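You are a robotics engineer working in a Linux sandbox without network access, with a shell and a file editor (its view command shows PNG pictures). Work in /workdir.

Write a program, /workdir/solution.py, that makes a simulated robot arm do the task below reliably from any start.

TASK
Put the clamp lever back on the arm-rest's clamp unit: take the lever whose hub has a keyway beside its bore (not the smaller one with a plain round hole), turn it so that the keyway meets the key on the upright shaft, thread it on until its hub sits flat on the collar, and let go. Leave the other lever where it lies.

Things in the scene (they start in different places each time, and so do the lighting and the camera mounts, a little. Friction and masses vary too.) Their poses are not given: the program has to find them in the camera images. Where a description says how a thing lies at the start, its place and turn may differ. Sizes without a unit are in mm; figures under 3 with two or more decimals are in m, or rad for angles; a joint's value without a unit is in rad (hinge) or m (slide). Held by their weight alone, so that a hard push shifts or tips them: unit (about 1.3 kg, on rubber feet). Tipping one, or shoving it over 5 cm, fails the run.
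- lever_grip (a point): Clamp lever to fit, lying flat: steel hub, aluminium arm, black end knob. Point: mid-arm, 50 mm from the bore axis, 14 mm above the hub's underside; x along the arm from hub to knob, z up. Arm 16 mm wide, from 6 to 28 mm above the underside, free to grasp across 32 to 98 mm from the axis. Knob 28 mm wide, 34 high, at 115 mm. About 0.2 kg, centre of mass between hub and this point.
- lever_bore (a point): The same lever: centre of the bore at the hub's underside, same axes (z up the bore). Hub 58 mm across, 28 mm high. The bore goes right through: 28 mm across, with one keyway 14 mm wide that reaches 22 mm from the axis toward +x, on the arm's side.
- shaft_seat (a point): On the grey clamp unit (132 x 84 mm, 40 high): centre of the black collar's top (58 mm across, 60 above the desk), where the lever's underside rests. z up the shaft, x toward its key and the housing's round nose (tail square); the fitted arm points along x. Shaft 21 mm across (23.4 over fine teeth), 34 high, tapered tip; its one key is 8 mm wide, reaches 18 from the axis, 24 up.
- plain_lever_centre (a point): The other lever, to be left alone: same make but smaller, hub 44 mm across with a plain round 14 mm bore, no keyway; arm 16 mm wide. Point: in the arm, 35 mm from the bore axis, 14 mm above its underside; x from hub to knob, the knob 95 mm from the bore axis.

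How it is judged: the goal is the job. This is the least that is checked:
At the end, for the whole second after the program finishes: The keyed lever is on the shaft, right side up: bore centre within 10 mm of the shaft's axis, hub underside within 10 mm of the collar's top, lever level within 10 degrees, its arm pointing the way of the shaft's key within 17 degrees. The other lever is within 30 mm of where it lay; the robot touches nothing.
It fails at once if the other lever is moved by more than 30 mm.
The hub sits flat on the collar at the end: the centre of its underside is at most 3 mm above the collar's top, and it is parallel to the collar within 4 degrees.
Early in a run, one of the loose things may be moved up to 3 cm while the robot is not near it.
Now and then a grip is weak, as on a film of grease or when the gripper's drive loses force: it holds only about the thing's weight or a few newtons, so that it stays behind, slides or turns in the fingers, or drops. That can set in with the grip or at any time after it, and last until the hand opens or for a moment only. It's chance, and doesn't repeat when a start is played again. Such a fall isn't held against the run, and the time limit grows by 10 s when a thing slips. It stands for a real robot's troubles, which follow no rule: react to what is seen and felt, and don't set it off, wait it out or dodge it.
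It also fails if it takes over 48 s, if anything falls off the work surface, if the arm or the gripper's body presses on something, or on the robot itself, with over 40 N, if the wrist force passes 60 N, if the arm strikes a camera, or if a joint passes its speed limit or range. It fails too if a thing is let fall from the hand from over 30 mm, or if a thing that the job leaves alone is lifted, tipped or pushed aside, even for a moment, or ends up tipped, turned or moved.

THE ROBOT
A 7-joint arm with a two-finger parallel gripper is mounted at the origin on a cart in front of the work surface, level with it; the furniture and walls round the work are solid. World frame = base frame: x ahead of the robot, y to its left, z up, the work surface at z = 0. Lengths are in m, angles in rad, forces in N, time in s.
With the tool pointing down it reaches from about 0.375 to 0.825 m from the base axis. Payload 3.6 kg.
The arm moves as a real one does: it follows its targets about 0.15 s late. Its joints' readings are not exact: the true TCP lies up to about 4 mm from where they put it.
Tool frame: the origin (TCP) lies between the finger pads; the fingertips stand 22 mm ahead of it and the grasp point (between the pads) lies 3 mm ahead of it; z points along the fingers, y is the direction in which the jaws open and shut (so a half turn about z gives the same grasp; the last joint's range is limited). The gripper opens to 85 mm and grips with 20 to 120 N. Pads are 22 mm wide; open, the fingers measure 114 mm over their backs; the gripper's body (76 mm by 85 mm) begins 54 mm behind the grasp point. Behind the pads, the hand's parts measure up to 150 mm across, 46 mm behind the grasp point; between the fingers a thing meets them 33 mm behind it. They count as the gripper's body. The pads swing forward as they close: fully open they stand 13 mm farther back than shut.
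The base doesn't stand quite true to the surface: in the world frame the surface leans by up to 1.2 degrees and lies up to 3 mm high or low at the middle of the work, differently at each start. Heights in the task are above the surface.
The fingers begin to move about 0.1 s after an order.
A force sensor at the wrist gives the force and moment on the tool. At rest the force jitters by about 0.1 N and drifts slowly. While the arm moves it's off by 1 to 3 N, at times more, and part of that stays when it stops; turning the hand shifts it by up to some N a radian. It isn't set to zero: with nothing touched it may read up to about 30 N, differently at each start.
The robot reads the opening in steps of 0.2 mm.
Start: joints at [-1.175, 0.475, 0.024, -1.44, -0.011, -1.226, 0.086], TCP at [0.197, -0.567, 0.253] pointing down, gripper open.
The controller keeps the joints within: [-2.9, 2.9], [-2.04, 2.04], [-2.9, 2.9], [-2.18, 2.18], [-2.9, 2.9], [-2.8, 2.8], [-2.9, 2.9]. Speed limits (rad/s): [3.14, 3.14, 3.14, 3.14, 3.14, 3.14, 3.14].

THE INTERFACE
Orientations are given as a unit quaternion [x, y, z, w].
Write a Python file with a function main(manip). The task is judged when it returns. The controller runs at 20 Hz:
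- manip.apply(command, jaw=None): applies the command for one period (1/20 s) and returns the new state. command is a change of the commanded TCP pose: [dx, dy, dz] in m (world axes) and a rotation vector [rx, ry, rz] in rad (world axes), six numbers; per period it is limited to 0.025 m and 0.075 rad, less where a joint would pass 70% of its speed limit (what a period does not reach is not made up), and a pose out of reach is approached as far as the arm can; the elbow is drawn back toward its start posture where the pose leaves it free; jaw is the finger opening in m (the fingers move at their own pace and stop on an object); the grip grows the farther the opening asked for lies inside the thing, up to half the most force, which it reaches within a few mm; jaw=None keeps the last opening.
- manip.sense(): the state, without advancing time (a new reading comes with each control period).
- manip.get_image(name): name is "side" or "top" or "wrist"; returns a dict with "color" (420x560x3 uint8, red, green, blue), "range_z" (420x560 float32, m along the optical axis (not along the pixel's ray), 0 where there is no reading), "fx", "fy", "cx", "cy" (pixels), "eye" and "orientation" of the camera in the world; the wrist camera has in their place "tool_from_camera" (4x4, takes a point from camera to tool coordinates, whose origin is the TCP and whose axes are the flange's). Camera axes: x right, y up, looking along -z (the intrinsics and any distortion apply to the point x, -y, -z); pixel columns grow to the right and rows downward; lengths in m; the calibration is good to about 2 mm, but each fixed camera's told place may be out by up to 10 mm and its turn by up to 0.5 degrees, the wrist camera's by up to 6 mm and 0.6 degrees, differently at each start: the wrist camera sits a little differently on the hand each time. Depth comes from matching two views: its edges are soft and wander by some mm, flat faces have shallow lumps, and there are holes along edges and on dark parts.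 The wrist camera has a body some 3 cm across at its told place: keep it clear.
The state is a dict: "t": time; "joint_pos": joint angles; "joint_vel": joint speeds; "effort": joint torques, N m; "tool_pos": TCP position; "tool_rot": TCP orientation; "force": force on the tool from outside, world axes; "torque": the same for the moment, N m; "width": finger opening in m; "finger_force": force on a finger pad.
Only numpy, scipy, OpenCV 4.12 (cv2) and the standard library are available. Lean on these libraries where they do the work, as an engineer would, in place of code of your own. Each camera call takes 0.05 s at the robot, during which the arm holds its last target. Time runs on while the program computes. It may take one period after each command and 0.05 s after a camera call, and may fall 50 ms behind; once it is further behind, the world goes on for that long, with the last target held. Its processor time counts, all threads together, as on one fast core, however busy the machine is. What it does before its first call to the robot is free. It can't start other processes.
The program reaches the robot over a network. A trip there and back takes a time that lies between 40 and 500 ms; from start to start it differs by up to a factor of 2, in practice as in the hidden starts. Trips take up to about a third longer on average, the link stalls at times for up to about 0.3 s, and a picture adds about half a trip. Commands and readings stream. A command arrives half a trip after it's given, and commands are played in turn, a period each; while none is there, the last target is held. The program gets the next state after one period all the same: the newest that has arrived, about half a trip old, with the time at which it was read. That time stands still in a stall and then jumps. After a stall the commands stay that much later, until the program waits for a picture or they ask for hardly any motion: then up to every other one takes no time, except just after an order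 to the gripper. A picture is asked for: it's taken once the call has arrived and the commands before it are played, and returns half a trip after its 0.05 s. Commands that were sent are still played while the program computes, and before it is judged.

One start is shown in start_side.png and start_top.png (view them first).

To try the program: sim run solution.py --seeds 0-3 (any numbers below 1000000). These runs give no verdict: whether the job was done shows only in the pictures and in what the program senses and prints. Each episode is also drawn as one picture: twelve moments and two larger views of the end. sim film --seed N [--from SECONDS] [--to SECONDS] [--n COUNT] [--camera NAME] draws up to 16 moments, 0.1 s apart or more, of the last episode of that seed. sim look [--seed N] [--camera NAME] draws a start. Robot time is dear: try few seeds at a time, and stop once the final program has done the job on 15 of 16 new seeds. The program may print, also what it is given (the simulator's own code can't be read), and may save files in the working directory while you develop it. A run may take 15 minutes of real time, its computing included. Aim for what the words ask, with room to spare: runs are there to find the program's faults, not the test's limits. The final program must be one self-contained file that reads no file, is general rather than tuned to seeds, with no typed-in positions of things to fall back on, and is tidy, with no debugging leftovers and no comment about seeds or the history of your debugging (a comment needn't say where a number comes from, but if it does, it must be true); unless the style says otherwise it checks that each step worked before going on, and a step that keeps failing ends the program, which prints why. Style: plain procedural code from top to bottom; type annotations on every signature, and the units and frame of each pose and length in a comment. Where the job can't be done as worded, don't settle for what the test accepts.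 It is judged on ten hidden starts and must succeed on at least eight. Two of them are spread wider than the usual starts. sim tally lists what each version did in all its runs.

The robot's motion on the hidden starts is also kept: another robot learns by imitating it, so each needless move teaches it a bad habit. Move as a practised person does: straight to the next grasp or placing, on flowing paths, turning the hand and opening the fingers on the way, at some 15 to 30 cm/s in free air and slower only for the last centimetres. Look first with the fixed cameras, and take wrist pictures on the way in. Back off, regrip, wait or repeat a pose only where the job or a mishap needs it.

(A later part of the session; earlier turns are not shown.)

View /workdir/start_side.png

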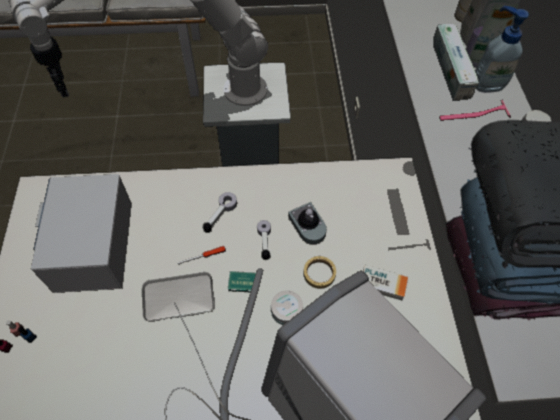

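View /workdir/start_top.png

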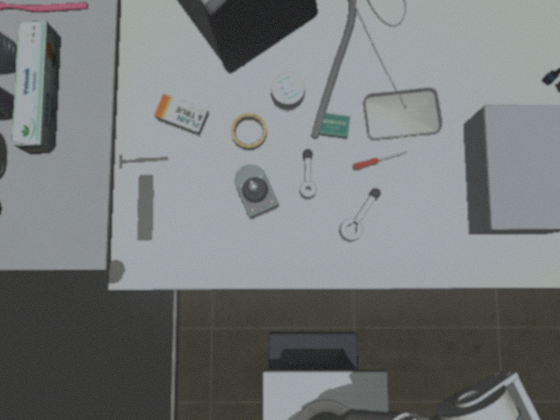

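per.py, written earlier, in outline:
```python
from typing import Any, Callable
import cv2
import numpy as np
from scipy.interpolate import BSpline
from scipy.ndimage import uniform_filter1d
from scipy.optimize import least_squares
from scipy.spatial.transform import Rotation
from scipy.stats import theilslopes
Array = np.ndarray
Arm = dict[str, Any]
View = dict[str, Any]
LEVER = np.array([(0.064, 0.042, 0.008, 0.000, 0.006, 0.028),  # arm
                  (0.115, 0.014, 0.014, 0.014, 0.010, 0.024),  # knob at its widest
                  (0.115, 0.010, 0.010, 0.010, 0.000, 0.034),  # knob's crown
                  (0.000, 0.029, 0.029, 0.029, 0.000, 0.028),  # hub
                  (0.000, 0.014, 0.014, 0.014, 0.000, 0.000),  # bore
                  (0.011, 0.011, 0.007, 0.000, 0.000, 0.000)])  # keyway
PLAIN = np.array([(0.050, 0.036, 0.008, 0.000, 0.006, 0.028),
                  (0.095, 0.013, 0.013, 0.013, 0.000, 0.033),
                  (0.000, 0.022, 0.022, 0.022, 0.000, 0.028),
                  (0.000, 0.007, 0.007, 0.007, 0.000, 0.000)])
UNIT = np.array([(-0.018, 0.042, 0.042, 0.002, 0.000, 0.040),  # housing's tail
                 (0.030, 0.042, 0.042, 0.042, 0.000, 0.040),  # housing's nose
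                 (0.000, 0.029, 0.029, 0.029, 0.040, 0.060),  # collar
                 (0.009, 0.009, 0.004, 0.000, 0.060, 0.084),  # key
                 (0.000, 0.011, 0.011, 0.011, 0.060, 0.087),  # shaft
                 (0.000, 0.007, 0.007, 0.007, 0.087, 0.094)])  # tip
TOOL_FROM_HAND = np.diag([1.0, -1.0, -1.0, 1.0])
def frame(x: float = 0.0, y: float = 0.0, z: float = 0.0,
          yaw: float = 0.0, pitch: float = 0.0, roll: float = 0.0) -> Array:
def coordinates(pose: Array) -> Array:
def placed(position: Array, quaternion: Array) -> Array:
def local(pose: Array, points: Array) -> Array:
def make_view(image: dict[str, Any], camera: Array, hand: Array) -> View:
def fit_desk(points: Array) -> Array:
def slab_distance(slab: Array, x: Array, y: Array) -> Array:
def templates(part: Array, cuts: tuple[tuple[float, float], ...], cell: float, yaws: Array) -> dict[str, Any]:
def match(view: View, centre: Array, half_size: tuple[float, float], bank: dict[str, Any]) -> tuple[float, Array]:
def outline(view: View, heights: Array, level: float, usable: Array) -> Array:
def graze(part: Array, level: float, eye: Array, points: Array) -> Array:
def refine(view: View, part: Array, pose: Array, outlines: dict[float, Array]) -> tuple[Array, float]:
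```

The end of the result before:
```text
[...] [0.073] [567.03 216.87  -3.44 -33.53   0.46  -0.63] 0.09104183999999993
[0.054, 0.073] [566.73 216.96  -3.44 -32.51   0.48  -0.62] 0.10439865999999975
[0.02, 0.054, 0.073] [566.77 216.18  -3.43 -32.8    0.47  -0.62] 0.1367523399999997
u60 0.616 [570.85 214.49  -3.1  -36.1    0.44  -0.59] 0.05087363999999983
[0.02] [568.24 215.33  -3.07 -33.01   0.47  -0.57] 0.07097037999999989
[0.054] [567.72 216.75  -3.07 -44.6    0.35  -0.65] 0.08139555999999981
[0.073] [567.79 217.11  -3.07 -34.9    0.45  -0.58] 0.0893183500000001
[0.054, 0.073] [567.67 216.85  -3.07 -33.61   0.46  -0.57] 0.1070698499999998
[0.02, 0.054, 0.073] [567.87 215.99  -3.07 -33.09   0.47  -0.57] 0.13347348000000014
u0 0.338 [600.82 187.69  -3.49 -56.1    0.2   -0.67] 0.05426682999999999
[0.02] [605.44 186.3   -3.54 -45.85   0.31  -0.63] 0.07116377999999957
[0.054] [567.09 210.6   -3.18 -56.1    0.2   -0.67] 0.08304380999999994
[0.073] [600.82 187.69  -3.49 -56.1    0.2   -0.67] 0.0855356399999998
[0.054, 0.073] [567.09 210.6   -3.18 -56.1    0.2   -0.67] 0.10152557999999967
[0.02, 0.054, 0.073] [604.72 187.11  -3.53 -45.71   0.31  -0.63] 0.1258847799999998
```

```bash
cd /workdir; cat >> per.py <<'E'


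def fit_lever(view: View, guess: Array) -> Array | None:
    points = local(guess, view["points"][::2, ::2]).reshape(-1, 3).astype(float)
    points = points[(points[:, 2] > 0.012) & (points[:, 2] < 0.09) & (np.abs(points[:, 1]) < 0.02)]
    free = points[(points[:, 0] > 0.072) & (points[:, 0] < 0.096)]
    if len(free) < 30:
        return None
    side = np.median(free[:, 1])
    strip = points[(np.abs(points[:, 1] - side) < 0.003) & (points[:, 0] > 0.035) & (points[:, 0] < 0.096)]
    slope, top = theilslopes(strip[:, 2], strip[:, 0] - 0.05, method="joint")[:2]
    pose = guess @ frame(0.05, side, top, pitch=-np.arctan(slope)) @ frame(-0.05, 0, -0.028)
    print('  strip',len(strip),side*1e3,np.degrees(slope),top*1e3)
    return pose
E
cat > t2.py <<'E'
from per import *
import pickle,glob,time
cv2.setNumThreads(1);np.set_printoptions(suppress=True,precision=2,linewidth=200)
def pr(p): c=coordinates(p);return np.r_[c[:3]*1e3,np.degrees(c[3:])]
def draw(v,im,pose,curves,box,k):
    x,y,w,h=box;c=im['color'][y:y+h,x:x+w,::-1];c=((c/255.)**.55*255).astype(np.uint8);c=cv2.resize(c,None,fx=k,fy=k,interpolation=cv2.INTER_CUBIC)
    for P in curves:
        q=np.c_[P,np.ones(len(P))]@(v['projection']@pose).T;q=(q[:,:2]/q[:,2:]-(x,y)+.5)*k-.5
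        for u in q: cv2.circle(c,tuple(np.round(u).astype(int).tolist()),1,(0,0,255),-1)
    return c
a=np.linspace(0,2*np.pi,40)
def circ(x,r,z): return np.c_[x+r*np.cos(a),r*np.sin(a),z+0*a]
def line(p,q,n=20): return np.linspace(p,q,n)
LC=[circ(0,.029,.028),circ(0,.014,.028),circ(.115,.014,.02),line((.022,-.007,.028),(.022,.007,.028),6),line((.03,.008,.026),(.1,.008,.026)),line((.03,-.008,.026),(.1,-.008,.026))]
UC=[circ(0,.029,.06),circ(0,.0105,.084),circ(0,.006,.094),circ(.03,.042,.04)[np.cos(a)>0],line((-.06,.042,.04),(.03,.042,.04)),line((-.06,-.042,.04),(.03,-.042,.04)),line((-.06,-.042,.04),(-.06,.042,.04)),line((.018,-.004,.084),(.018,.004,.084),4)]
if __name__=='__main__':
  CUT=dict(l=((.016,.028),),u=((.028,.04),(.052,.06),(.072,.084)))
  F={n:templates(p,CUT[n],.002,np.radians(np.arange(-20,21,2.5))) for n,p in dict(l=LEVER,u=UNIT).items()}
  top,log,pics=pickle.load(open('d/ex_222.pkl','rb'));o=[]
  for tag,im,s in pics:
    T=placed(s['tool_pos'],s['tool_rot']);v=make_view(im,T@im['tool_from_camera'],T@TOOL_FROM_HAND);P=v['points'][v['clear']]
    if tag in('h200','h130','h90'):
        desk=fit_desk(P);m,p=match(v,desk@frame(.44,-.254,yaw=1.05)@frame(.05),(.14,.11),F['l'])
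        h=local(p,v['points'])[...,2];q,fit=refine(v,LEVER[:4],p,{.014:outline(v,h,.014,v['clear'])});print(tag,pr(p),pr(q))
        if tag=='h90':o.append(draw(v,im,q,LC,(230,50,130,310),4))
    if tag in('closed','lifted','u90','u60','u0','u-60'):
        t=time.process_time();p=fit_lever(v,v['hand']@frame(-.046,0,-.031));L=local(p,v['points'])
        for lev in (.01,-.04) if tag!='closed' else (.014,):
            q,fit=refine(v,LEVER[:4],p,{lev:outline(v,L[...,2],lev,local(v['hand'],v['points'])[...,0]>.02)});print(tag,lev,pr(np.linalg.inv(v['hand'])@q),time.process_time()-t)
        if tag=='u90':o.append(draw(v,im,q,LC,(250,50,130,310),4))
    if tag=='u90':
        desk=fit_desk(P);m,p=match(v,desk@frame(.564,.222,yaw=-.63),(.13,.12),F['u']);h=local(p,v['points'])[...,2]
        q,fit=refine(v,UNIT,p,{l:outline(v,h,l,v['clear']) for l in (.054,.073)});o.append(draw(v,im,q,UC,(120,140,140,207),6)[:1240])
  cv2.imwrite('m.png',np.hstack(o))
E
python3 t2.py
```

View /workdir/m.png

```text
   n [738] bias -0.24 med 0.53 5
h200 [ 451.61 -253.77    0.33   57.67    0.7     0.68] [ 451.09 -255.72    0.35   58.39    0.69    0.69]
   n [849] bias -0.26 med 0.4 4
h130 [ 440.72 -240.6    -0.06   57.67    0.82    0.72] [ 440.65 -241.34   -0.05   58.17    0.81    0.72]
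   n [960] bias -0.34 med 0.37 6
h90 [ 441.72 -238.87    0.11   57.67    0.83    0.67] [ 441.32 -241.02    0.13   58.26    0.82    0.68]
  strip 566 1.1608721688389778 -1.2838080603533522 27.032041800595838
   n [551] bias -0.29 med 0.25 11
closed 0.014 [-36.18   0.65 -31.07   0.1    1.28   0.  ] 0.025216939999999965
  strip 551 1.3176329666748643 3.306505154147972 26.348804774831482
   n [539] bias -0.68 med 0.25 9
lifted 0.01 [-34.41   0.78 -34.91  -0.09  -3.3    0.01] 0.023156930000000076
   n [439] bias -0.3 med 0.23 10
lifted -0.04 [-34.53   0.86 -34.92  -0.13  -3.3    0.01] 0.04213014000000004
  strip 560 1.057387562468648 3.293402411201249 26.375239171634313
   n [536] bias -0.65 med 0.29 8
u90 0.01 [-34.51   0.89 -34.88  -0.22  -3.29   0.01] 0.02213528000000009
   n [426] bias -0.2 med 0.25 10
u90 -0.04 [-34.46   1.03 -34.88  -0.31  -3.29   0.02] 0.0380007
   n [409, 276] bias 0.0 med 0.58 6
  strip 556 1.2796907685697079 3.2389468617077384 26.234309687738104
   n [523] bias -0.63 med 0.27 10
u60 0.01 [-34.35   0.83 -34.98  -0.18  -3.24   0.01] 0.023771079999999944
   n [425] bias -0.22 med 0.24 10
u60 -0.04 [-34.39   0.72 -34.98  -0.11  -3.24   0.01] 0.041339899999999874
  strip 555 1.2437825789675117 3.3058872681868583 26.28654471803909
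   n [532] bias -0.63 med 0.28 11
u0 0.01 [-34.41   0.84 -34.98  -0.21  -3.3    0.01] 0.025138400000000116
   n [426] bias -0.17 med 0.25 9
u0 -0.04 [-34.43   1.16 -34.98  -0.38  -3.3    0.02] 0.03940457000000008
  strip 567 1.2441646540537477 3.375732592597821 26.162330520305698
   n [532] bias -0.63 med 0.24 11
u-60 0.01 [-34.48   0.57 -35.15  -0.06  -3.37   0.  ] 0.026386689999999824
   n [429] bias -0.17 med 0.24 10
u-60 -0.04 [-34.49   0.77 -35.15  -0.17  -3.37   0.01] 0.04380148999999989
```

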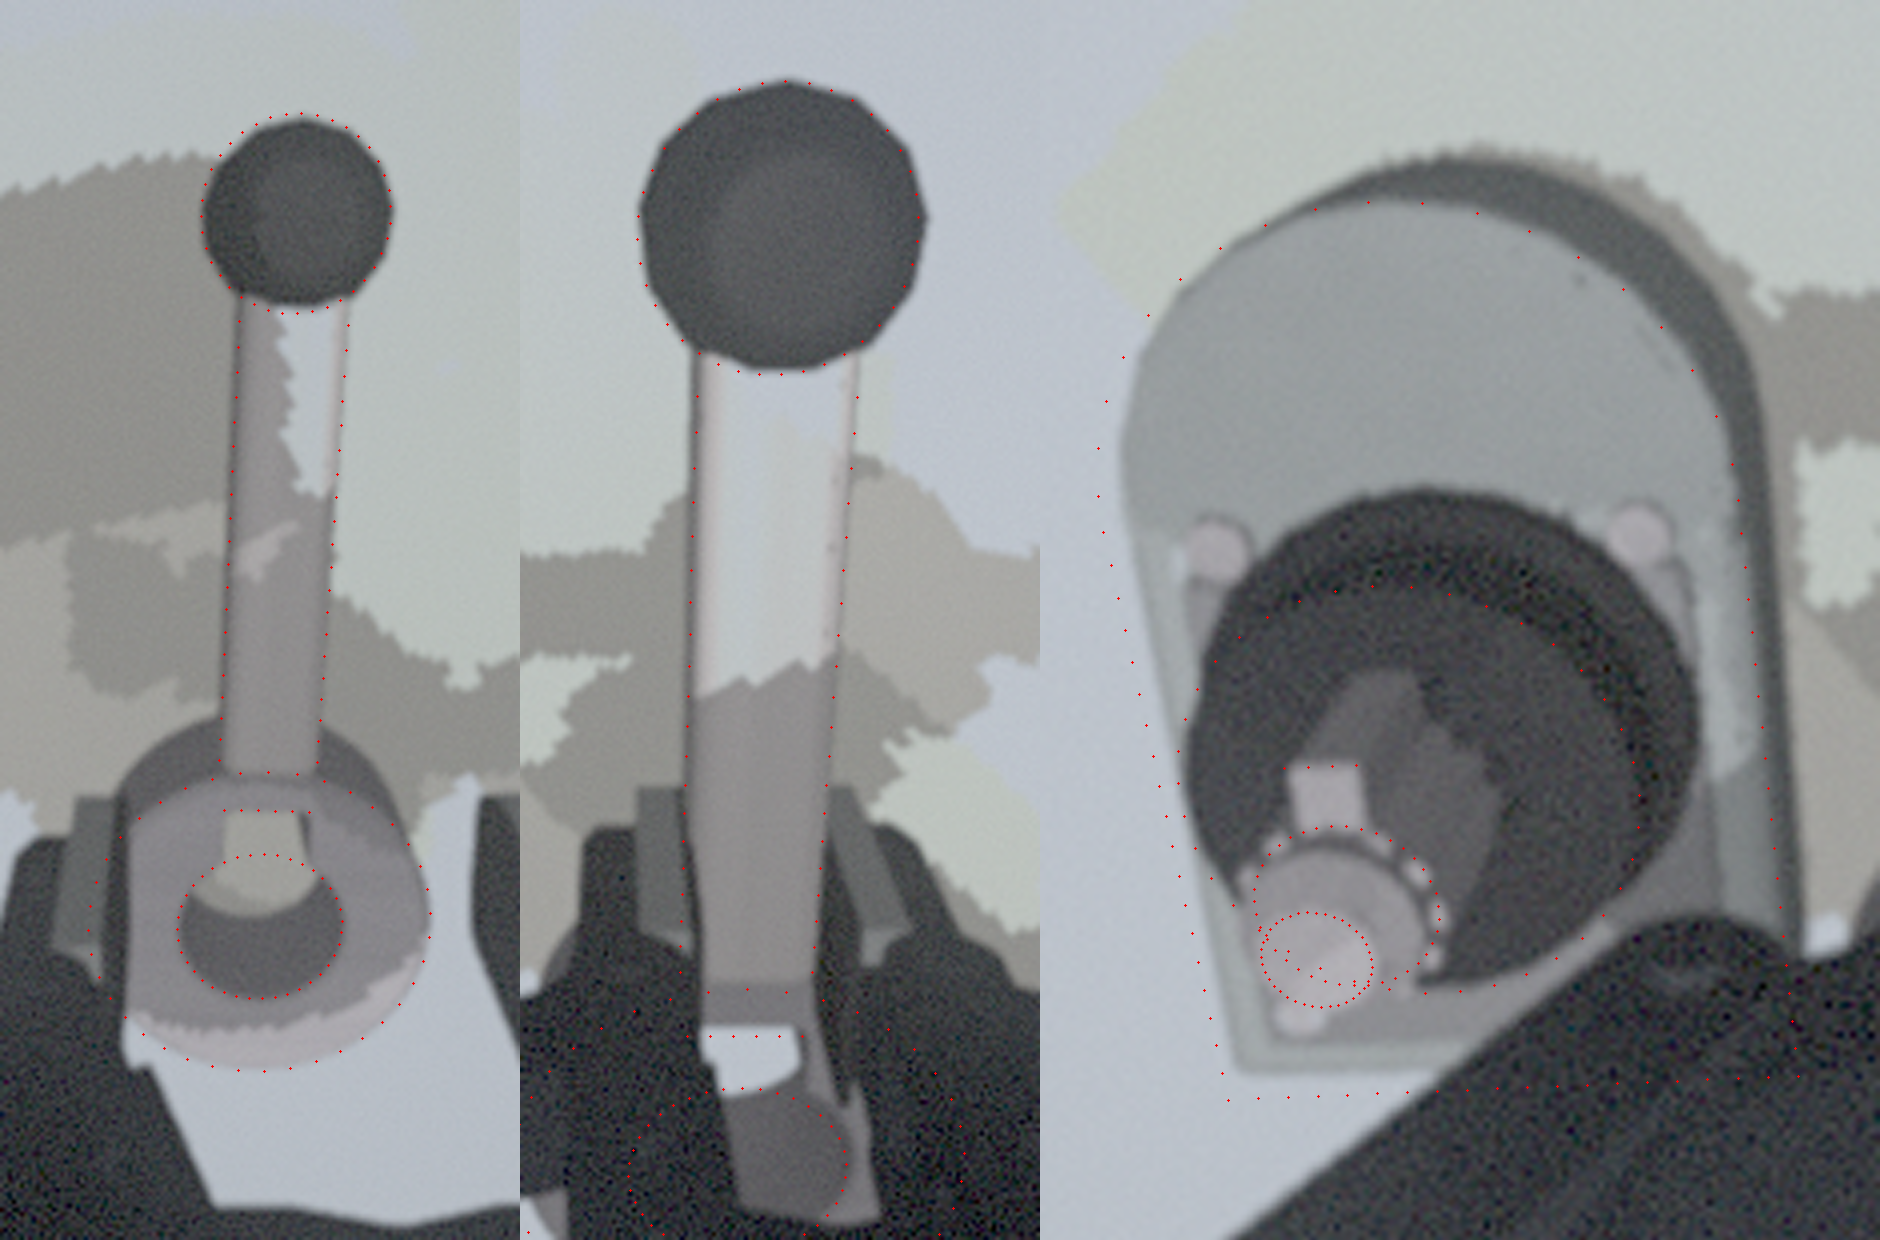

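```bash
cd /workdir; cat > solution.py <<'E'
"""Pick up the keyed clamp lever and thread it onto the clamp unit's shaft.

Lengths are in m, angles in rad, forces in N, times in s. A pose is a 4x4 matrix, in the world
frame unless its comment says otherwise. The frames used:
  hand   origin at the TCP, x toward the wrist camera, y across the jaws, z up the fingers
  lever  origin at the bore's centre on the hub's underside, x toward the knob, z up the bore
  unit   origin on the desk under the shaft, x toward the key, z up the shaft
  desk   origin on the desk under the world's, z square to the desk
The lever is held with its knob under the wrist camera, so one picture shows both the lever in
the fingers and the shaft, and the error in the camera's mount drops out of their difference.
"""
from typing import Any, Callable

import cv2
import numpy as np
from scipy.interpolate import BSpline
from scipy.ndimage import uniform_filter1d
from scipy.optimize import least_squares
from scipy.spatial.transform import Rotation
from scipy.stats import theilslopes

Array = np.ndarray
Arm = dict[str, Any]   # manip, its newest state, the commanded hand pose
View = dict[str, Any]  # one picture: world points per pixel, projection, eye, hand pose
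Bank = dict[str, Any]  # a part's templates, one per heading

# Parts as upright slabs with rounded corners, in the part's own frame, m:
# centre x, half length, half width, corner radius, bottom, top. A slab without height is a hole.
LEVER = np.array([(0.064, 0.042, 0.008, 0.000, 0.008, 0.027),      # arm
                  (0.115, 0.0137, 0.0137, 0.0137, 0.015, 0.022),   # knob at its widest
                  (0.115, 0.009, 0.009, 0.009, 0.022, 0.034),      # knob's crown
                  (0.000, 0.029, 0.029, 0.029, 0.000, 0.028),      # hub
                  (0.000, 0.014, 0.014, 0.014, 0.000, 0.000),      # bore
                  (0.011, 0.011, 0.007, 0.000, 0.000, 0.000)])     # keyway
PLAIN = np.array([(0.050, 0.036, 0.008, 0.000, 0.006, 0.028),      # arm
                  (0.095, 0.013, 0.013, 0.013, 0.000, 0.034),      # knob
                  (0.000, 0.022, 0.022, 0.022, 0.000, 0.028),      # hub
                  (0.000, 0.007, 0.007, 0.007, 0.000, 0.000)])     # bore
UNIT = np.array([(-0.015, 0.045, 0.042, 0.002, 0.000, 0.035),      # housing's tail
                 (0.030, 0.042, 0.042, 0.042, 0.000, 0.035),       # housing's nose
                 (0.000, 0.029, 0.029, 0.029, 0.040, 0.060),       # collar
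                 (0.009, 0.009, 0.004, 0.000, 0.060, 0.084),       # key
                 (0.000, 0.011, 0.011, 0.011, 0.060, 0.087),       # shaft
                 (0.000, 0.0065, 0.0065, 0.0065, 0.087, 0.094)])   # shaft's tip
# Sections by which a part is recognised, in its own frame, m: (height of the cut, top face above it).
LEVER_CUTS = ((0.016, 0.028),)
UNIT_CUTS = ((0.028, 0.040), (0.052, 0.060), (0.072, 0.084))
ARM_TOP, KNOB_END = 0.028, 0.129                         # lever frame z and x, m
HOUSING_TOP, COLLAR_TOP, SHAFT_TOP = 0.040, 0.060, 0.094  # unit frame z, m

TOOL_FROM_HAND = np.diag([1.0, -1.0, -1.0, 1.0])
# Balls round the fingers, knuckles, body and wrist camera: hand frame x, y, z and radius, m.
HAND_BALLS = np.array([(0.0, 0.02, 0.0, 0.022), (0.0, -0.02, 0.0, 0.022),
                       (0.0, 0.035, 0.05, 0.035), (0.0, -0.035, 0.05, 0.035),
                       (0.0, 0.0, 0.11, 0.055), (0.082, 0.017, 0.121, 0.025)])
WORK_CENTRE, WORK_HALF_SIZE = (0.56, 0.0), (0.28, 0.50)  # the desk within reach, world x and y, m
PERIOD = 0.05                        # s
CRUISE, TURN_RATE = 0.28, 1.4        # in free air: m/s, rad/s
GRIP_PLACES = (0.050, 0.058, 0.066)  # TCP along the arm, best first: lever frame x, m
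GRIP_HEIGHT = 0.030                  # TCP, lever frame z, m
OPEN = 0.040                         # finger opening beside the arm, m
HOVER = 0.065                        # TCP above the grip for a close picture, m
CARRY = SHAFT_TOP + 0.014            # the carried lever's underside above the desk, m
ATTEMPTS = 4


# ---------------------------------------------------------------- poses

def frame(x: float = 0.0, y: float = 0.0, z: float = 0.0,
          yaw: float = 0.0, pitch: float = 0.0, roll: float = 0.0) -> Array:
    """The pose with this origin (m) and these z-y-x angles (rad)."""
    pose = np.eye(4)
    pose[:3, :3] = Rotation.from_euler("ZYX", [yaw, pitch, roll]).as_matrix()
    pose[:3, 3] = x, y, z
    return pose


def coordinates(pose: Array) -> Array:
    """x, y, z (m), yaw, pitch, roll (rad) of a pose: the reverse of frame()."""
    return np.r_[pose[:3, 3], Rotation.from_matrix(pose[:3, :3]).as_euler("ZYX")]


def placed(position: Array, quaternion: Array) -> Array:
    """The pose with this origin (m) and orientation."""
    pose = frame(*position)
    pose[:3, :3] = Rotation.from_quat(quaternion).as_matrix()
    return pose


def local(pose: Array, points: Array) -> Array:
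    """World points (m) in the frame of a pose."""
    return (points - pose[:3, 3].astype(points.dtype)) @ pose[:3, :3].astype(points.dtype)


def relative(base: Array, pose: Array) -> Array:
    """A pose in the frame of another."""
    return np.linalg.inv(base) @ pose


def wrapped(angle: float) -> float:
    """The same angle within -pi..pi."""
    return (angle + np.pi) % (2 * np.pi) - np.pi


def hand_pose(state: dict[str, Any]) -> Array:
    """The hand's world pose as the joints read it."""
    return placed(state["tool_pos"], state["tool_rot"]) @ TOOL_FROM_HAND


# ---------------------------------------------------------------- seeing

def make_view(image: dict[str, Any], camera: Array, hand: Array) -> View:
    """World points (m) for a picture taken from the world pose `camera`; small holes are filled."""
    depth = image["range_z"]
    weight = cv2.GaussianBlur((depth > 0).astype(np.float32), (9, 9), 1.5)
    filled = cv2.GaussianBlur(depth, (9, 9), 1.5) / np.where(weight > 0.01, weight, np.nan)
    depth = np.where(depth > 0, depth, filled)
    row, column = np.indices(depth.shape, np.float32)
    points = np.dstack([(column - image["cx"]) / image["fx"] * depth,
                        (image["cy"] - row) / image["fy"] * depth, -depth]).astype(np.float32)
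    lens = np.array([[image["fx"], 0, -image["cx"]], [0, -image["fy"], -image["cy"]], [0, 0, -1]])
    from_world = np.linalg.inv(camera)
    return {"points": local(from_world, points), "projection": lens @ from_world[:3],
            "eye": camera[:3, 3], "hand": hand}


def work_points(view: View, stride: int) -> Array:
    """Every stride-th point each way that lies over the work area and under the shelf (world, m)."""
    points = view["points"][::stride, ::stride].reshape(-1, 3).astype(float)
    inside = (np.abs(points[:, :2] - WORK_CENTRE) < WORK_HALF_SIZE).all(axis=1)
    return points[inside & (points[:, 2] > -0.03) & (points[:, 2] < 0.45)]


def fit_desk(view: View) -> Array:
    """The desk frame as this view sees it."""
    points = work_points(view, 5)
    points = points[points[:, 2] < 0.025]
    basis = np.c_[points[:, :2], np.ones(len(points))]
    miss = np.abs(points[:, 2] - np.median(points[:, 2]))
    for _ in range(5):
        keep = miss < 3 * np.median(miss)
        plane = np.linalg.lstsq(basis[keep], points[keep, 2], rcond=None)[0]
        miss = np.abs(points[:, 2] - basis @ plane)
    return frame(z=plane[2], pitch=-plane[0], roll=plane[1])


def on_desk(desk: Array, pose: Array) -> Array:
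    """A world pose laid flat on the desk."""
    x, y, _, yaw, _, _ = coordinates(relative(desk, pose))
    return desk @ frame(x, y, yaw=yaw)


def slab_distance(slab: Array, x: Array, y: Array) -> Array:
    """Distance (m) of part frame places from a slab's outline, negative inside."""
    centre, half_length, half_width, radius = slab[:4]
    u, v = np.abs(x - centre) - half_length + radius, np.abs(y) - half_width + radius
    return np.hypot(np.maximum(u, 0), np.maximum(v, 0)) + np.minimum(np.maximum(u, v), 0) - radius


def templates(part: Array, cuts: tuple[tuple[float, float], ...], cell: float, yaws: Array) -> Bank:
    """A part's sections on a grid of `cell` m: positive inside, negative in a rim round it."""
    axis = np.arange(-round(0.15 / cell), round(0.15 / cell) + 1) * cell
    x, y = np.meshgrid(axis, axis)
    turns = []
    for yaw in yaws:
        along, across = x * np.cos(yaw) + y * np.sin(yaw), y * np.cos(yaw) - x * np.sin(yaw)
        gaps = np.array([slab_distance(slab, along, across) for slab in part])
        holes = gaps[part[:, 5] == 0].min(axis=0, initial=1.0)
        sections = np.dstack([np.maximum(gaps[part[:, 5] > level].min(axis=0), -holes) for level, _ in cuts])
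        mask = sections[..., :1] < 0.008
        left, top, width, height = cv2.boundingRect(mask.astype(np.uint8))
        template = (np.clip(-2 * sections / cell, -1, 1) * mask)[top:top + height, left:left + width]
        turns.append((yaw, (template / np.abs(template).sum()).astype(np.float32), axis[[left, top]]))
    return {"cuts": cuts, "cell": cell, "turns": turns, "top": part[:, 5].max()}


def unhidden(heights: Array, top: float, margin: int) -> Array:
    """Pixels that are `margin` pixels from holes and from anything well above a part's top (m)."""
    return cv2.erode((heights < top + 0.014).astype(np.uint8), np.ones((2 * margin + 1,) * 2)) > 0


def match(view: View, centre: Array, half_size: tuple[float, float], bank: Bank) -> tuple[float, Array]:
    """Score (1 is perfect) and world pose of the part standing within half_size (m) of `centre`."""
    cell, corner = bank["cell"], -np.array(half_size)
    size = np.round(-2 * corner / cell).astype(int)
    heights = local(centre, view["points"])[..., 2]
    seen = unhidden(heights, bank["top"], 2)
    sections = []
    for level, top in bank["cuts"]:
        grid = np.array([[cell, 0, corner[0]], [0, cell, corner[1]], [0, 0, top], [0, 0, 1]])
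        solid = np.where(heights > level, np.float32(1), np.float32(-1)) * seen
        sections.append(cv2.warpPerspective(solid, view["projection"] @ centre @ grid, size,
                                            flags=cv2.INTER_LINEAR | cv2.WARP_INVERSE_MAP))
    sections = np.dstack(sections)
    found = []
    for yaw, template, offset in bank["turns"]:
        _, score, _, where = cv2.minMaxLoc(cv2.matchTemplate(sections, template, cv2.TM_CCORR))
        found.append((score, *(corner + np.array(where) * cell - offset), yaw))
    score, x, y, yaw = max(found)
    return score, centre @ frame(x, y, yaw=yaw)


def ray_gaps(part: Array, level: float, eye: Array, points: Array) -> Array:
    """By how much (m) the rays from `eye` through `points` miss the part above `level`; part frame."""
    slope = (points[:, :2] - eye[:2]) / (points[:, 2:] - eye[2])
    gaps = []
    for slab in part[part[:, 5] > level]:
        drop = np.linspace(max(level, slab[4]), slab[5], 4)[:, None] - eye[2]
        gaps.append(slab_distance(slab, eye[0] + slope[:, 0] * drop, eye[1] + slope[:, 1] * drop))
    return np.vstack(gaps).min(axis=0)


def fit_outline(view: View, part: Array, pose: Array, levels: tuple[float, ...], start: float) -> Array | None:
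    """Shift and turn a part's world pose in its plane until the depth contours graze it.

    The contours are those at the heights `levels`, beyond x = `start` (part frame, m).
    """
    points, eye = local(pose, view["points"]), local(pose, view["eye"])
    usable = unhidden(points[..., 2], part[:, 5].max(), 5) & (points[..., 0] > start)
    cross = cv2.getStructuringElement(cv2.MORPH_CROSS, (3, 3))
    contours = {}
    for level in levels:
        edge = cv2.morphologyEx((points[..., 2] > level).astype(np.uint8), cv2.MORPH_GRADIENT, cross)
        contour = points[(edge > 0) & usable].astype(float)
        contours[level] = contour[np.abs(ray_gaps(part, level, eye, contour)) < 0.006]
    if min(map(len, contours.values())) < 60:
        return None

    def misses(change: Array) -> Array:
        """`change` is x, y (m), yaw (rad) and how far (m) soft edges move the contours outward."""
        shift = frame(change[0], change[1], yaw=change[2])
        return np.concatenate([ray_gaps(part, level, local(shift, eye), local(shift, contour))
                               for level, contour in contours.items()]) - change[3]

    fit = least_squares(misses, np.zeros(4), loss="cauchy", f_scale=0.001,
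                        x_scale=(0.001, 0.001, 0.02, 0.001), ftol=1e-3, max_nfev=15)
    if np.median(np.abs(fit.fun)) > 0.0015:
        return None
    return pose @ frame(fit.x[0], fit.x[1], yaw=fit.x[2])


def fit_lever(view: View, guess: Array, start: float) -> Array | None:
    """The lever's world pose from its arm and knob, which are in plain view beyond x = `start` (m)."""
    points = local(guess, view["points"][::2, ::2]).reshape(-1, 3).astype(float)
    x, y, z = points[(np.abs(points[:, 2] - ARM_TOP) < 0.016) & (np.abs(points[:, 1]) < 0.018)].T
    free = (x > start) & (x < 0.1)
    if free.sum() < 20:
        return None
    side = np.median(y[free])
    middle = np.abs(y - side) < 0.003
    ridge = middle & (x > 0.035) & (x < 0.095)
    if ridge.sum() < 40:
        return None
    slope, top = theilslopes(z[ridge][::2], x[ridge][::2], method="joint")[:2]
    end = x[middle & (x < KNOB_END + 0.03) & (z > top + slope * x - 0.005)].max() + 0.001
    pose = guess @ frame(end, side, top + slope * end, pitch=-np.arctan(slope)) @ frame(-KNOB_END, 0, -ARM_TOP)
    return fit_outline(view, LEVER, pose, (0.010,), start)


def held_lever(view: View, grip: Array) -> Array | None:
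    """The world pose of the lever in the fingers; `grip` is the hand in the lever frame as last known."""
    guess = view["hand"] @ np.linalg.inv(grip)
    x, y, z = local(guess @ frame(*grip[:3, 3]), view["points"][::2, ::2]).reshape(-1, 3).T
    ahead = (np.abs(y) < 0.008) & (x > 0.014) & (np.abs(np.hypot(x, z) - 0.03) < 0.007) & (z > -0.022)
    if ahead.sum() < 15:
        return None
    swing = float(np.median(np.arctan2(z[ahead] + grip[2, 3] - ARM_TOP, x[ahead])))
    return fit_lever(view, view["hand"] @ frame(pitch=-swing) @ np.linalg.inv(grip), grip[0, 3] + 0.02)


def level_unit(view: View, unit: Array) -> Array:
    """The unit's world pose with its height taken from the housing's nose in this view."""
    x, y, z = local(unit, view["points"][::2, ::2]).reshape(-1, 3).T
    nose = (np.abs(x - 0.048) < 0.008) & (np.abs(y) < 0.026) & (np.abs(z - HOUSING_TOP) < 0.012)
    return unit @ frame(z=np.median(z[nose]) - HOUSING_TOP) if nose.sum() > 20 else unit


def find_unit(view: View, guess: Array, banks: dict[str, Bank]) -> Array | None:
    """The unit's world pose in a wrist view."""
    score, unit = match(view, on_desk(fit_desk(view), guess), (0.135, 0.12), banks["unit near"])
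    if score < 0.45:
        return None
    return fit_outline(view, UNIT, level_unit(view, unit), (0.02, 0.054, 0.073), -0.05)


def find_lever_near(view: View, guess: Array, banks: dict[str, Bank]) -> Array | None:
    """The keyed lever's world pose in a wrist view, if that and not the plain one lies near `guess`."""
    centre = on_desk(fit_desk(view), guess) @ frame(0.05)
    score, lever = match(view, centre, (0.145, 0.12), banks["lever near"])
    plain_score, plain = match(view, lever @ frame(0.05), (0.1, 0.06), banks["plain near"])
    if score < max(0.5, plain_score):
        return None
    return fit_outline(view, LEVER, lever, (0.014,), -0.04)


def find_lever_far(view: View, area: Array, banks: dict[str, Bank]) -> tuple[float, Array]:
    """Score and world pose of the keyed lever in a fixed view, passing over the plain one."""
    score, lever = match(view, area, WORK_HALF_SIZE, banks["lever"])
    plain_score, plain = match(view, lever @ frame(0.05), (0.13, 0.13), banks["plain"])
    if plain_score > score and np.linalg.norm(relative(lever, plain)[:2, 3] - (0.05, 0)) < 0.075:
        x, y, _ = np.moveaxis(local(plain, view["points"]), -1, 0)
        covered = np.min([slab_distance(slab, x, y) for slab in PLAIN], axis=0) < 0.008
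        rest = {**view, "points": np.where(covered[..., None], np.float32(np.nan), view["points"])}
        return match(rest, area, WORK_HALF_SIZE, banks["lever"])
    return score, lever


# ---------------------------------------------------------------- moving

def step(arm: Arm, hand: Array, jaw: float | None = None) -> dict[str, Any]:
    """Command the hand to a nearby world pose for one period."""
    turn = Rotation.from_matrix(hand[:3, :3] @ arm["target"][:3, :3].T).as_rotvec()
    arm["state"] = arm["manip"].apply(np.r_[hand[:3, 3] - arm["target"][:3, 3], turn], jaw)
    arm["target"] = hand
    return arm["state"]


def route(arm: Arm, poses: list[Array], speed: float = CRUISE) -> Array:
    """Hand coordinates per period on a curve from the target, past world `poses`, to the last of them.

    The hand turns the way round that keeps the last joint within its range.
    """
    knots = np.array([coordinates(pose) for pose in [arm["target"], *poses]])
    bearing = np.arctan2(knots[:, 1], knots[:, 0])
    twist = wrapped(knots[:, 3] - bearing)
    wound = -arm["state"]["joint_pos"][6]
    twist[0] = wound + wrapped(twist[0] - wound)
    for i in range(1, len(twist)):
        if abs(wrapped(twist[i] - twist[i - 1])) < 0.5:
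            twist[i] = twist[i - 1] + wrapped(twist[i] - twist[i - 1])
    knots[:, 3] = bearing + twist
    degree = min(2, len(poses))
    spans = np.r_[np.zeros(degree), np.linspace(0, 1, len(knots) - degree + 1), np.ones(degree)]
    curve = BSpline(spans, knots, degree)(np.linspace(0, 1, 200))
    moves = np.diff(curve, axis=0)
    times = np.r_[0, np.cumsum(np.maximum(np.linalg.norm(moves[:, :3], axis=1) / speed,
                                          np.linalg.norm(moves[:, 3:], axis=1) / TURN_RATE))]
    ticks = np.linspace(0, times[-1], int(times[-1] / PERIOD) + 2)
    path = np.column_stack([np.interp(ticks, times, column) for column in curve.T])
    return uniform_filter1d(np.pad(path, ((2, 3), (0, 0)), "edge"), 7, axis=0, mode="nearest")


def follow(arm: Arm, path: Array, jaw: float | None = None,
           stop: Callable[[dict[str, Any]], bool] | None = None) -> bool:
    """Play a route; False if `stop` held for a state on the way."""
    for place in path:
        state = step(arm, frame(*place), jaw)
        if stop is not None and stop(state):
            return False
    return True


def settle(arm: Arm) -> None:
    """Let the arm catch up with its target; if it cannot, go on from where it is."""
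    for _ in range(16):
        if np.linalg.norm(arm["state"]["tool_pos"] - arm["target"][:3, 3]) < 0.006:
            return
        step(arm, arm["target"])
    arm["target"] = hand_pose(arm["state"])


def look(arm: Arm, name: str) -> View:
    """Take a picture with a camera."""
    if name == "wrist":
        settle(arm)
    before = arm["state"]["tool_pos"]
    image = arm["manip"].get_image(name)
    arm["state"] = arm["manip"].sense()
    hand = hand_pose(arm["state"])
    if name != "wrist":
        return make_view(image, placed(image["eye"], image["orientation"]), hand)
    hand[:3, 3] += 0.2 * (before - hand[:3, 3])  # the picture is a little older than the state after it
    return make_view(image, hand @ TOOL_FROM_HAND @ image["tool_from_camera"], hand)


def clearance(hands: list[Array], tall: Array) -> float:
    """Least gap (m) between the hand at these world poses and the things under the world points `tall`."""
    centres = np.array([HAND_BALLS[:, :3] @ hand[:3, :3].T + hand[:3, 3] for hand in hands])
    offsets = centres[:, :, None] - tall
    offsets[..., 2] = np.maximum(offsets[..., 2], 0)
    return np.min(np.linalg.norm(offsets, axis=-1) - HAND_BALLS[:, 3:], initial=1.0)


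def first_clear(options: list[Any], gap: Callable[[Any], float], enough: float) -> Any:
    """The first option whose gap (m) is enough, or else the one with the widest."""
    return max(options, key=lambda option: min(gap(option), enough))


def pushed(arm: Arm, limit: float) -> Callable[[dict[str, Any]], bool]:
    """A test for an upward force of `limit` N more than there is now."""
    rest = arm["state"]["force"][2]
    return lambda state: state["force"][2] - rest > limit


def is_empty(state: dict[str, Any]) -> bool:
    """Whether the fingers have closed farther than the lever's arm would let them."""
    return state["width"] < 0.010


# ---------------------------------------------------------------- the steps of the job

def choose_grip(lever: Array, tall: Array, view: View | None = None) -> Array:
    """The hand in the lever frame: fingers clear of what `view` shows, camera leaning from tall things."""
    place = GRIP_PLACES[0]
    if view is not None:
        x, y, z = local(lever, view["points"][::2, ::2]).reshape(-1, 3).T
        beside = (z > 0.012) & (z < 0.04) & (np.abs(y) > 0.02) & (np.hypot(x, y) > 0.036) & (x > 0.025)
        place = first_clear(list(GRIP_PLACES), lambda at: slab_distance(
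            np.array([at, 0.011, OPEN / 2 + 0.015, 0.0]), x[beside], y[beside]).min(initial=1.0), 0.008)
    grips = [frame(place, 0, GRIP_HEIGHT, pitch=-lean) for lean in (0.0, 0.15, 0.3)]
    return first_clear(grips, lambda grip: clearance([lever @ grip], tall), 0.02)


def reach(arm: Arm, lever: Array, tall: Array) -> None:
    """Bring the open hand over the lever by the most direct curve that is clear."""
    hover = frame(z=HOVER) @ lever @ choose_grip(lever, tall)
    rise = max(arm["target"][2, 3] - hover[2, 3], 0.0)
    paths = [route(arm, [frame(z=share * rise) @ hover for share in shares])
             for shares in ((0.5, 0), (1, 0), (1, 0.9, 0))]
    follow(arm, first_clear(paths, lambda path: clearance([frame(*at) for at in path[::3]], tall), 0.03), OPEN)


def grasp(arm: Arm, hand: Array) -> bool:
    """Come down to the world pose `hand` and close on the lever's arm."""
    above = frame(z=0.7 * (arm["target"][2, 3] - hand[2, 3])) @ hand
    if not follow(arm, route(arm, [above, hand], 0.12), OPEN, pushed(arm, 12.0)):
        return False
    for _ in range(2):
        step(arm, hand)
    for _ in range(24):
        state = step(arm, hand, 0.0)
        if is_empty(state) or (state["width"] < 0.02 and state["finger_force"] > 30.0):
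            break
    return 0.010 < state["width"] < 0.02


def carry(arm: Arm, grip: Array, unit: Array) -> bool:
    """Lift the lever and bring it beside the shaft, turned to the key; False if it is lost."""
    start = arm["target"]
    side = np.sign(relative(unit, start)[1, 3])
    beside = unit @ frame(-0.02, side * 0.085, CARRY) @ grip
    rise = max(beside[2, 3] - start[2, 3], 0.0)
    path = route(arm, [frame(z=0.4 * rise) @ start, frame(z=rise) @ start, beside])
    return follow(arm, path, stop=is_empty)


def thread(arm: Arm, grip: Array, seat: Array) -> float:
    """Lower the bore over the shaft until the hub meets something; its height (m) above `seat` then."""
    over = seat @ frame(z=CARRY - COLLAR_TOP) @ grip
    height = SHAFT_TOP - COLLAR_TOP + 0.008  # commanded, hub's underside in the seat frame, m
    follow(arm, route(arm, [over, seat @ frame(z=height) @ grip], 0.16), stop=is_empty)
    trim = np.zeros(2)  # takes up the arm's tracking error: seat frame x and y, m
    forces = []
    for _ in range(120):
        state = arm["state"]
        bore = relative(seat, hand_pose(state) @ np.linalg.inv(grip))[:3, 3]
        miss = np.linalg.norm(bore[:2])
        entered = bore[2] < SHAFT_TOP - COLLAR_TOP + 0.003
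        if not entered or not forces:
            forces.append(state["force"])
        force = state["force"] - np.mean(forces[-6:], axis=0)
        print(f"T {state['t']:.2f} h {height*1e3:.1f} bore {(bore*1e3).round(1)} trim {(trim*1e3).round(1)} F {force.round(1)} w {state['width']:.4f} {state['finger_force']:.0f}")
        if is_empty(state) or force[2] > 5.0 or height < -0.005:
            break
        sideways = force @ seat[:3, :2]
        push = np.linalg.norm(sideways)
        if push > 4.0:
            trim += sideways / push * min(push - 4.0, 6.0) * 0.00005
        elif miss < 0.004 or len(forces) > 8:
            trim -= 0.08 * bore[:2]
        if entered or miss < 0.0015 or len(forces) > 30:
            height -= PERIOD * np.interp(height, (0.001, 0.008), (0.010, 0.045))
        step(arm, seat @ frame(*trim, height) @ grip)
    step(arm, seat @ frame(*trim, max(height, bore[2])) @ grip)
    return bore[2]


def offset_from(seat: Array, lever: Array | None) -> tuple[float, float, float]:
    """How far the lever is from the seat: across the shaft (m), up it (m) and in tilt (rad)."""
    if lever is None:
        return np.inf, np.inf, np.inf
    x, y, z, yaw, pitch, _ = coordinates(relative(seat, lever))
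    print("offset", np.round([x*1e3, y*1e3, z*1e3, np.degrees(yaw), np.degrees(pitch)], 1))
    return np.hypot(x, y), z, abs(pitch)


def release(arm: Arm) -> None:
    """Open the fingers and draw the hand up clear of the lever."""
    for _ in range(16):
        if step(arm, arm["target"], OPEN)["width"] > 0.022:
            break
    follow(arm, route(arm, [frame(z=HOVER) @ arm["target"]], 0.2))


def main(manip: Any) -> None:
    cv2.setNumThreads(1)
    any_way, near = np.radians(np.arange(-180, 180, 8)), np.radians(np.arange(-24, 25, 3))
    banks = {"lever": templates(LEVER, LEVER_CUTS, 0.005, any_way),
             "plain": templates(PLAIN, LEVER_CUTS, 0.005, any_way),
             "unit": templates(UNIT, UNIT_CUTS, 0.006, any_way),
             "lever near": templates(LEVER, LEVER_CUTS, 0.002, near),
             "plain near": templates(PLAIN, LEVER_CUTS, 0.002, near[4:-4]),
             "unit near": templates(UNIT, UNIT_CUTS, 0.003, near)}
    state = manip.sense()
    arm = {"manip": manip, "state": state, "target": hand_pose(state)}

    view = look(arm, "top")
    desk = fit_desk(view)
    area = desk @ frame(*WORK_CENTRE)
    tall = work_points(view, 4)
    tall = tall[tall[:, 2] > 0.07]
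    unit_score, unit = match(view, area, WORK_HALF_SIZE, banks["unit"])
    lever_score, lever = find_lever_far(view, area, banks)
    print(unit_score, lever_score, coordinates(unit).round(3), coordinates(lever).round(3))

    reach(arm, lever, tall)
    view = look(arm, "wrist")
    lever = find_lever_near(view, lever, banks)
    grip = choose_grip(lever, tall, view)
    print(coordinates(lever).round(4), coordinates(grip).round(3))
    if not grasp(arm, lever @ grip):
        return print("no grasp")
    if not carry(arm, grip, unit):
        return print("lost")
    view = look(arm, "wrist")
    lever = held_lever(view, grip)
    unit = find_unit(view, unit, banks)
    grip = relative(lever, view["hand"])
    print(coordinates(unit).round(4), coordinates(grip).round(4))
    seat = unit @ frame(z=COLLAR_TOP)
    print(thread(arm, grip, seat))
    view = look(arm, "wrist")
    offset_from(level_unit(view, unit) @ frame(z=COLLAR_TOP), held_lever(view, grip))
    release(arm)
    view = look(arm, "wrist")
    seat = level_unit(view, unit) @ frame(z=COLLAR_TOP)
    offset_from(seat, fit_lever(view, seat, 0.05))
E
cat > wrap.txt <<'E'


import pickle, time, traceback
_main = main
class Rec:
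    def __init__(s,m): s.m=m;s.log=[];s.pics=[]
    def sense(s): return s.m.sense()
    def apply(s,c,jaw=None):
        st=s.m.apply(c,jaw);s.log.append((np.array(c),jaw,st));return st
    def get_image(s,n):
        b=s.m.sense();im=s.m.get_image(n);s.pics.append((n,im,b,s.m.sense(),len(s.log)));return im
def main(m):
    r=Rec(m)
    try: _main(r)
    except Exception: print(traceback.format_exc())
    finally:
        k='%.4f'%r.pics[0][1]['eye'][0]+'_%.4f'%r.pics[0][1]['eye'][1];print('LOG',k)
        pickle.dump((r.log,r.pics),open(f'/workdir/d/r_{k}.pkl','wb'))
E
cat solution.py wrap.txt > dev.py
cat > t3.py <<'E'
from solution import *
import solution as S,pickle,glob,time
cv2.setNumThreads(1);np.set_printoptions(suppress=True,precision=2,linewidth=200)
def pr(p):
    if p is None: return None
    c=coordinates(p);return np.r_[c[:3]*1e3,np.degrees(c[3:])]
any_way, near = np.radians(np.arange(-180, 180, 8)), np.radians(np.arange(-24, 25, 3))
banks = {"lever": templates(LEVER, LEVER_CUTS, 0.005, any_way),"plain": templates(PLAIN, LEVER_CUTS, 0.005, any_way),"unit": templates(UNIT, UNIT_CUTS, 0.006, any_way),"lever near": templates(LEVER, LEVER_CUTS, 0.002, near),"plain near": templates(PLAIN, LEVER_CUTS, 0.002, near[4:-4]),"unit near": templates(UNIT, UNIT_CUTS, 0.003, near)}
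if __name__=='__main__':
  for f in sorted(glob.glob('d/dump*')):
    d=pickle.load(open(f,'rb'))
    for n in('top','side'):
        im=d[n];t=time.process_time()
        v=make_view(im,placed(im['eye'],im['orientation']),None);area=fit_desk(v)@frame(*WORK_CENTRE)
        s,l=find_lever_far(v,area,banks);su,u=match(v,area,WORK_HALF_SIZE,banks['unit']);dt=time.process_time()-t
        sp,p=match(v,area,WORK_HALF_SIZE,banks['plain'])
        print(n,round(s,2),pr(l)[[0,1,3]],'plain there',round(match(v,l@frame(.05),(.13,.13),banks['plain'])[0],2),'| plain',round(sp,2),pr(p)[[0,1,3]],'keyed there',round(match(v,p@frame(.04),(.11,.11),banks['lever'])[0],2),'| unit',round(su,2),pr(u)[[0,1,3]],dt)
  top,log,pics=pickle.load(open('d/ex_222.pkl','rb'))
  for tag,im,s in pics:
    H=hand_pose(s);t=time.process_time();v=make_view(im,H@TOOL_FROM_HAND@im['tool_from_camera'],H)
    if tag in('h200','h130','h90'):
        l=find_lever_near(v,frame(.44,-.254,yaw=1.05),banks);print(tag,pr(l),time.process_time()-t,pr(relative(l,fit_lever(v,l,.05))),pr(choose_grip(l,np.zeros((0,3)),v)))
    elif tag not in('start','h32'):
        l=held_lever(v,frame(.04,0,.03));print(tag,pr(relative(H,l)),pr(find_unit(v,frame(.564,.222,yaw=-.63),banks)) if tag[0]=='u' else '',time.process_time()-t)
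E
python3 t3.py
```

```text
top 0.71 [ 515.01 -189.97   84.01] plain there 0.61 | plain 0.85 [489.97   0.   -20.  ] keyed there 0.49 | unit 0.96 [465.92 297.96 -35.99] 0.11525596000000005
side 0.55 [ 535.   -184.96   92.02] plain there 0.49 | plain 0.71 [504.95   5.   -20.  ] keyed there 0.47 | unit 0.88 [471.86 309.93 -35.99] 0.11421911000000007
top 0.82 [ 634.89 -320.    164.  ] plain there 0.6 | plain 0.79 [474.92 -80.     4.  ] keyed there 0.5 | unit 0.94 [597.91 130.     4.  ] 0.11375045999999989
side 0.64 [ 639.78 -315.    163.99] plain there 0.55 | plain 0.64 [479.84 -70.     4.  ] keyed there 0.43 | unit 0.93 [609.81 142.     4.  ] 0.11302120000000015
top 0.81 [ 514.9 -250.   164. ] plain there 0.5 | plain 0.78 [414.93 -40.     4.  ] keyed there 0.49 | unit 0.93 [627.93 340.    36.  ] 0.10869611000000012
side 0.61 [ 529.96 -265.    164.  ] plain there 0.52 | plain 0.69 [429.96 -55.     4.  ] keyed there 0.36 | unit 0.91 [639.93 322.    28.  ] 0.10704884999999997
top 0.72 [ 534.99 -214.99   60.  ] plain there 0.53 | plain 0.84 [480. -10. -36.] keyed there 0.47 | unit 0.94 [514.01 309.98 -44.  ] 0.11171102999999993
side 0.51 [ 529.98 -209.97   59.99] plain there 0.49 | plain 0.61 [475. -10. -36.] keyed there 0.36 | unit 0.9 [502.02 315.96 -36.  ] 0.10998090999999999
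top 0.8 [ 439.97 -250.     60.  ] plain there 0.55 | plain 0.76 [474.96 -30.    20.  ] keyed there 0.47 | unit 0.95 [555.94 220.   -36.  ] 0.11005176000000017
side 0.6 [ 454.97 -260.     52.  ] plain there 0.45 | plain 0.76 [489.97 -35.    12.  ] keyed there 0.41 | unit 0.91 [567.97 214.   -36.  ] 0.11090550000000032
top 0.84 [ 480.   -164.98  -12.  ] plain there 0.82 | plain 0.77 [ 450.   -244.96   -4.  ] keyed there 0.48 | unit 0.93 [496.   345.95 -20.  ] 0.11842156999999975
side 0.58 [ 485.01 -169.97  -12.  ] plain there 0.77 | plain 0.72 [ 450.02 -244.95  -12.  ] keyed there 0.43 | unit 0.9 [489.96 345.93 -20.  ] 0.11519521999999993
h200 [ 451.17 -255.61    0.33   58.34    0.7     0.69] 0.029727770000000042 [-0.06  0.1   0.38 -0.11  0.14 -0.  ] [50.  0. 30.  0.  0.  0.]
h130 [ 440.71 -241.2    -0.09   58.1     0.8     0.72] 0.030415949999999636 [-0.21 -0.06  0.25  0.    0.17  0.  ] [50.  0. 30.  0.  0.  0.]
h90 [ 441.36 -240.85    0.12   58.16    0.81    0.7 ] 0.028603120000000093 [-0.18  0.16 -0.18 -0.15 -0.24  0.  ] [50.  0. 30.  0.  0.  0.]
closed [-35.38   0.54 -32.05   0.06   0.63   0.  ]  0.01676491999999996
lifted [-33.56   0.8  -35.75  -0.17  -3.93   0.01]  0.019494809999999863
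u90 [-33.66   1.   -35.7   -0.35  -3.89   0.02] [566.55 217.58  -4.98 -33.64   0.49  -0.63] 0.07327321999999992
u60 [-33.76   0.82 -35.67  -0.24  -3.73   0.02] [567.58 217.19  -4.76 -33.71   0.46  -0.57] 0.07420155000000017
u0 [-33.73   0.76 -35.76  -0.22  -3.87   0.01] None 0.04680982999999994
u-60 [-33.52   0.39 -36.25   0.    -4.21  -0.  ] [567.42 217.49  -4.99 -33.46   0.47  -0.51] 0.07568427999999994
```

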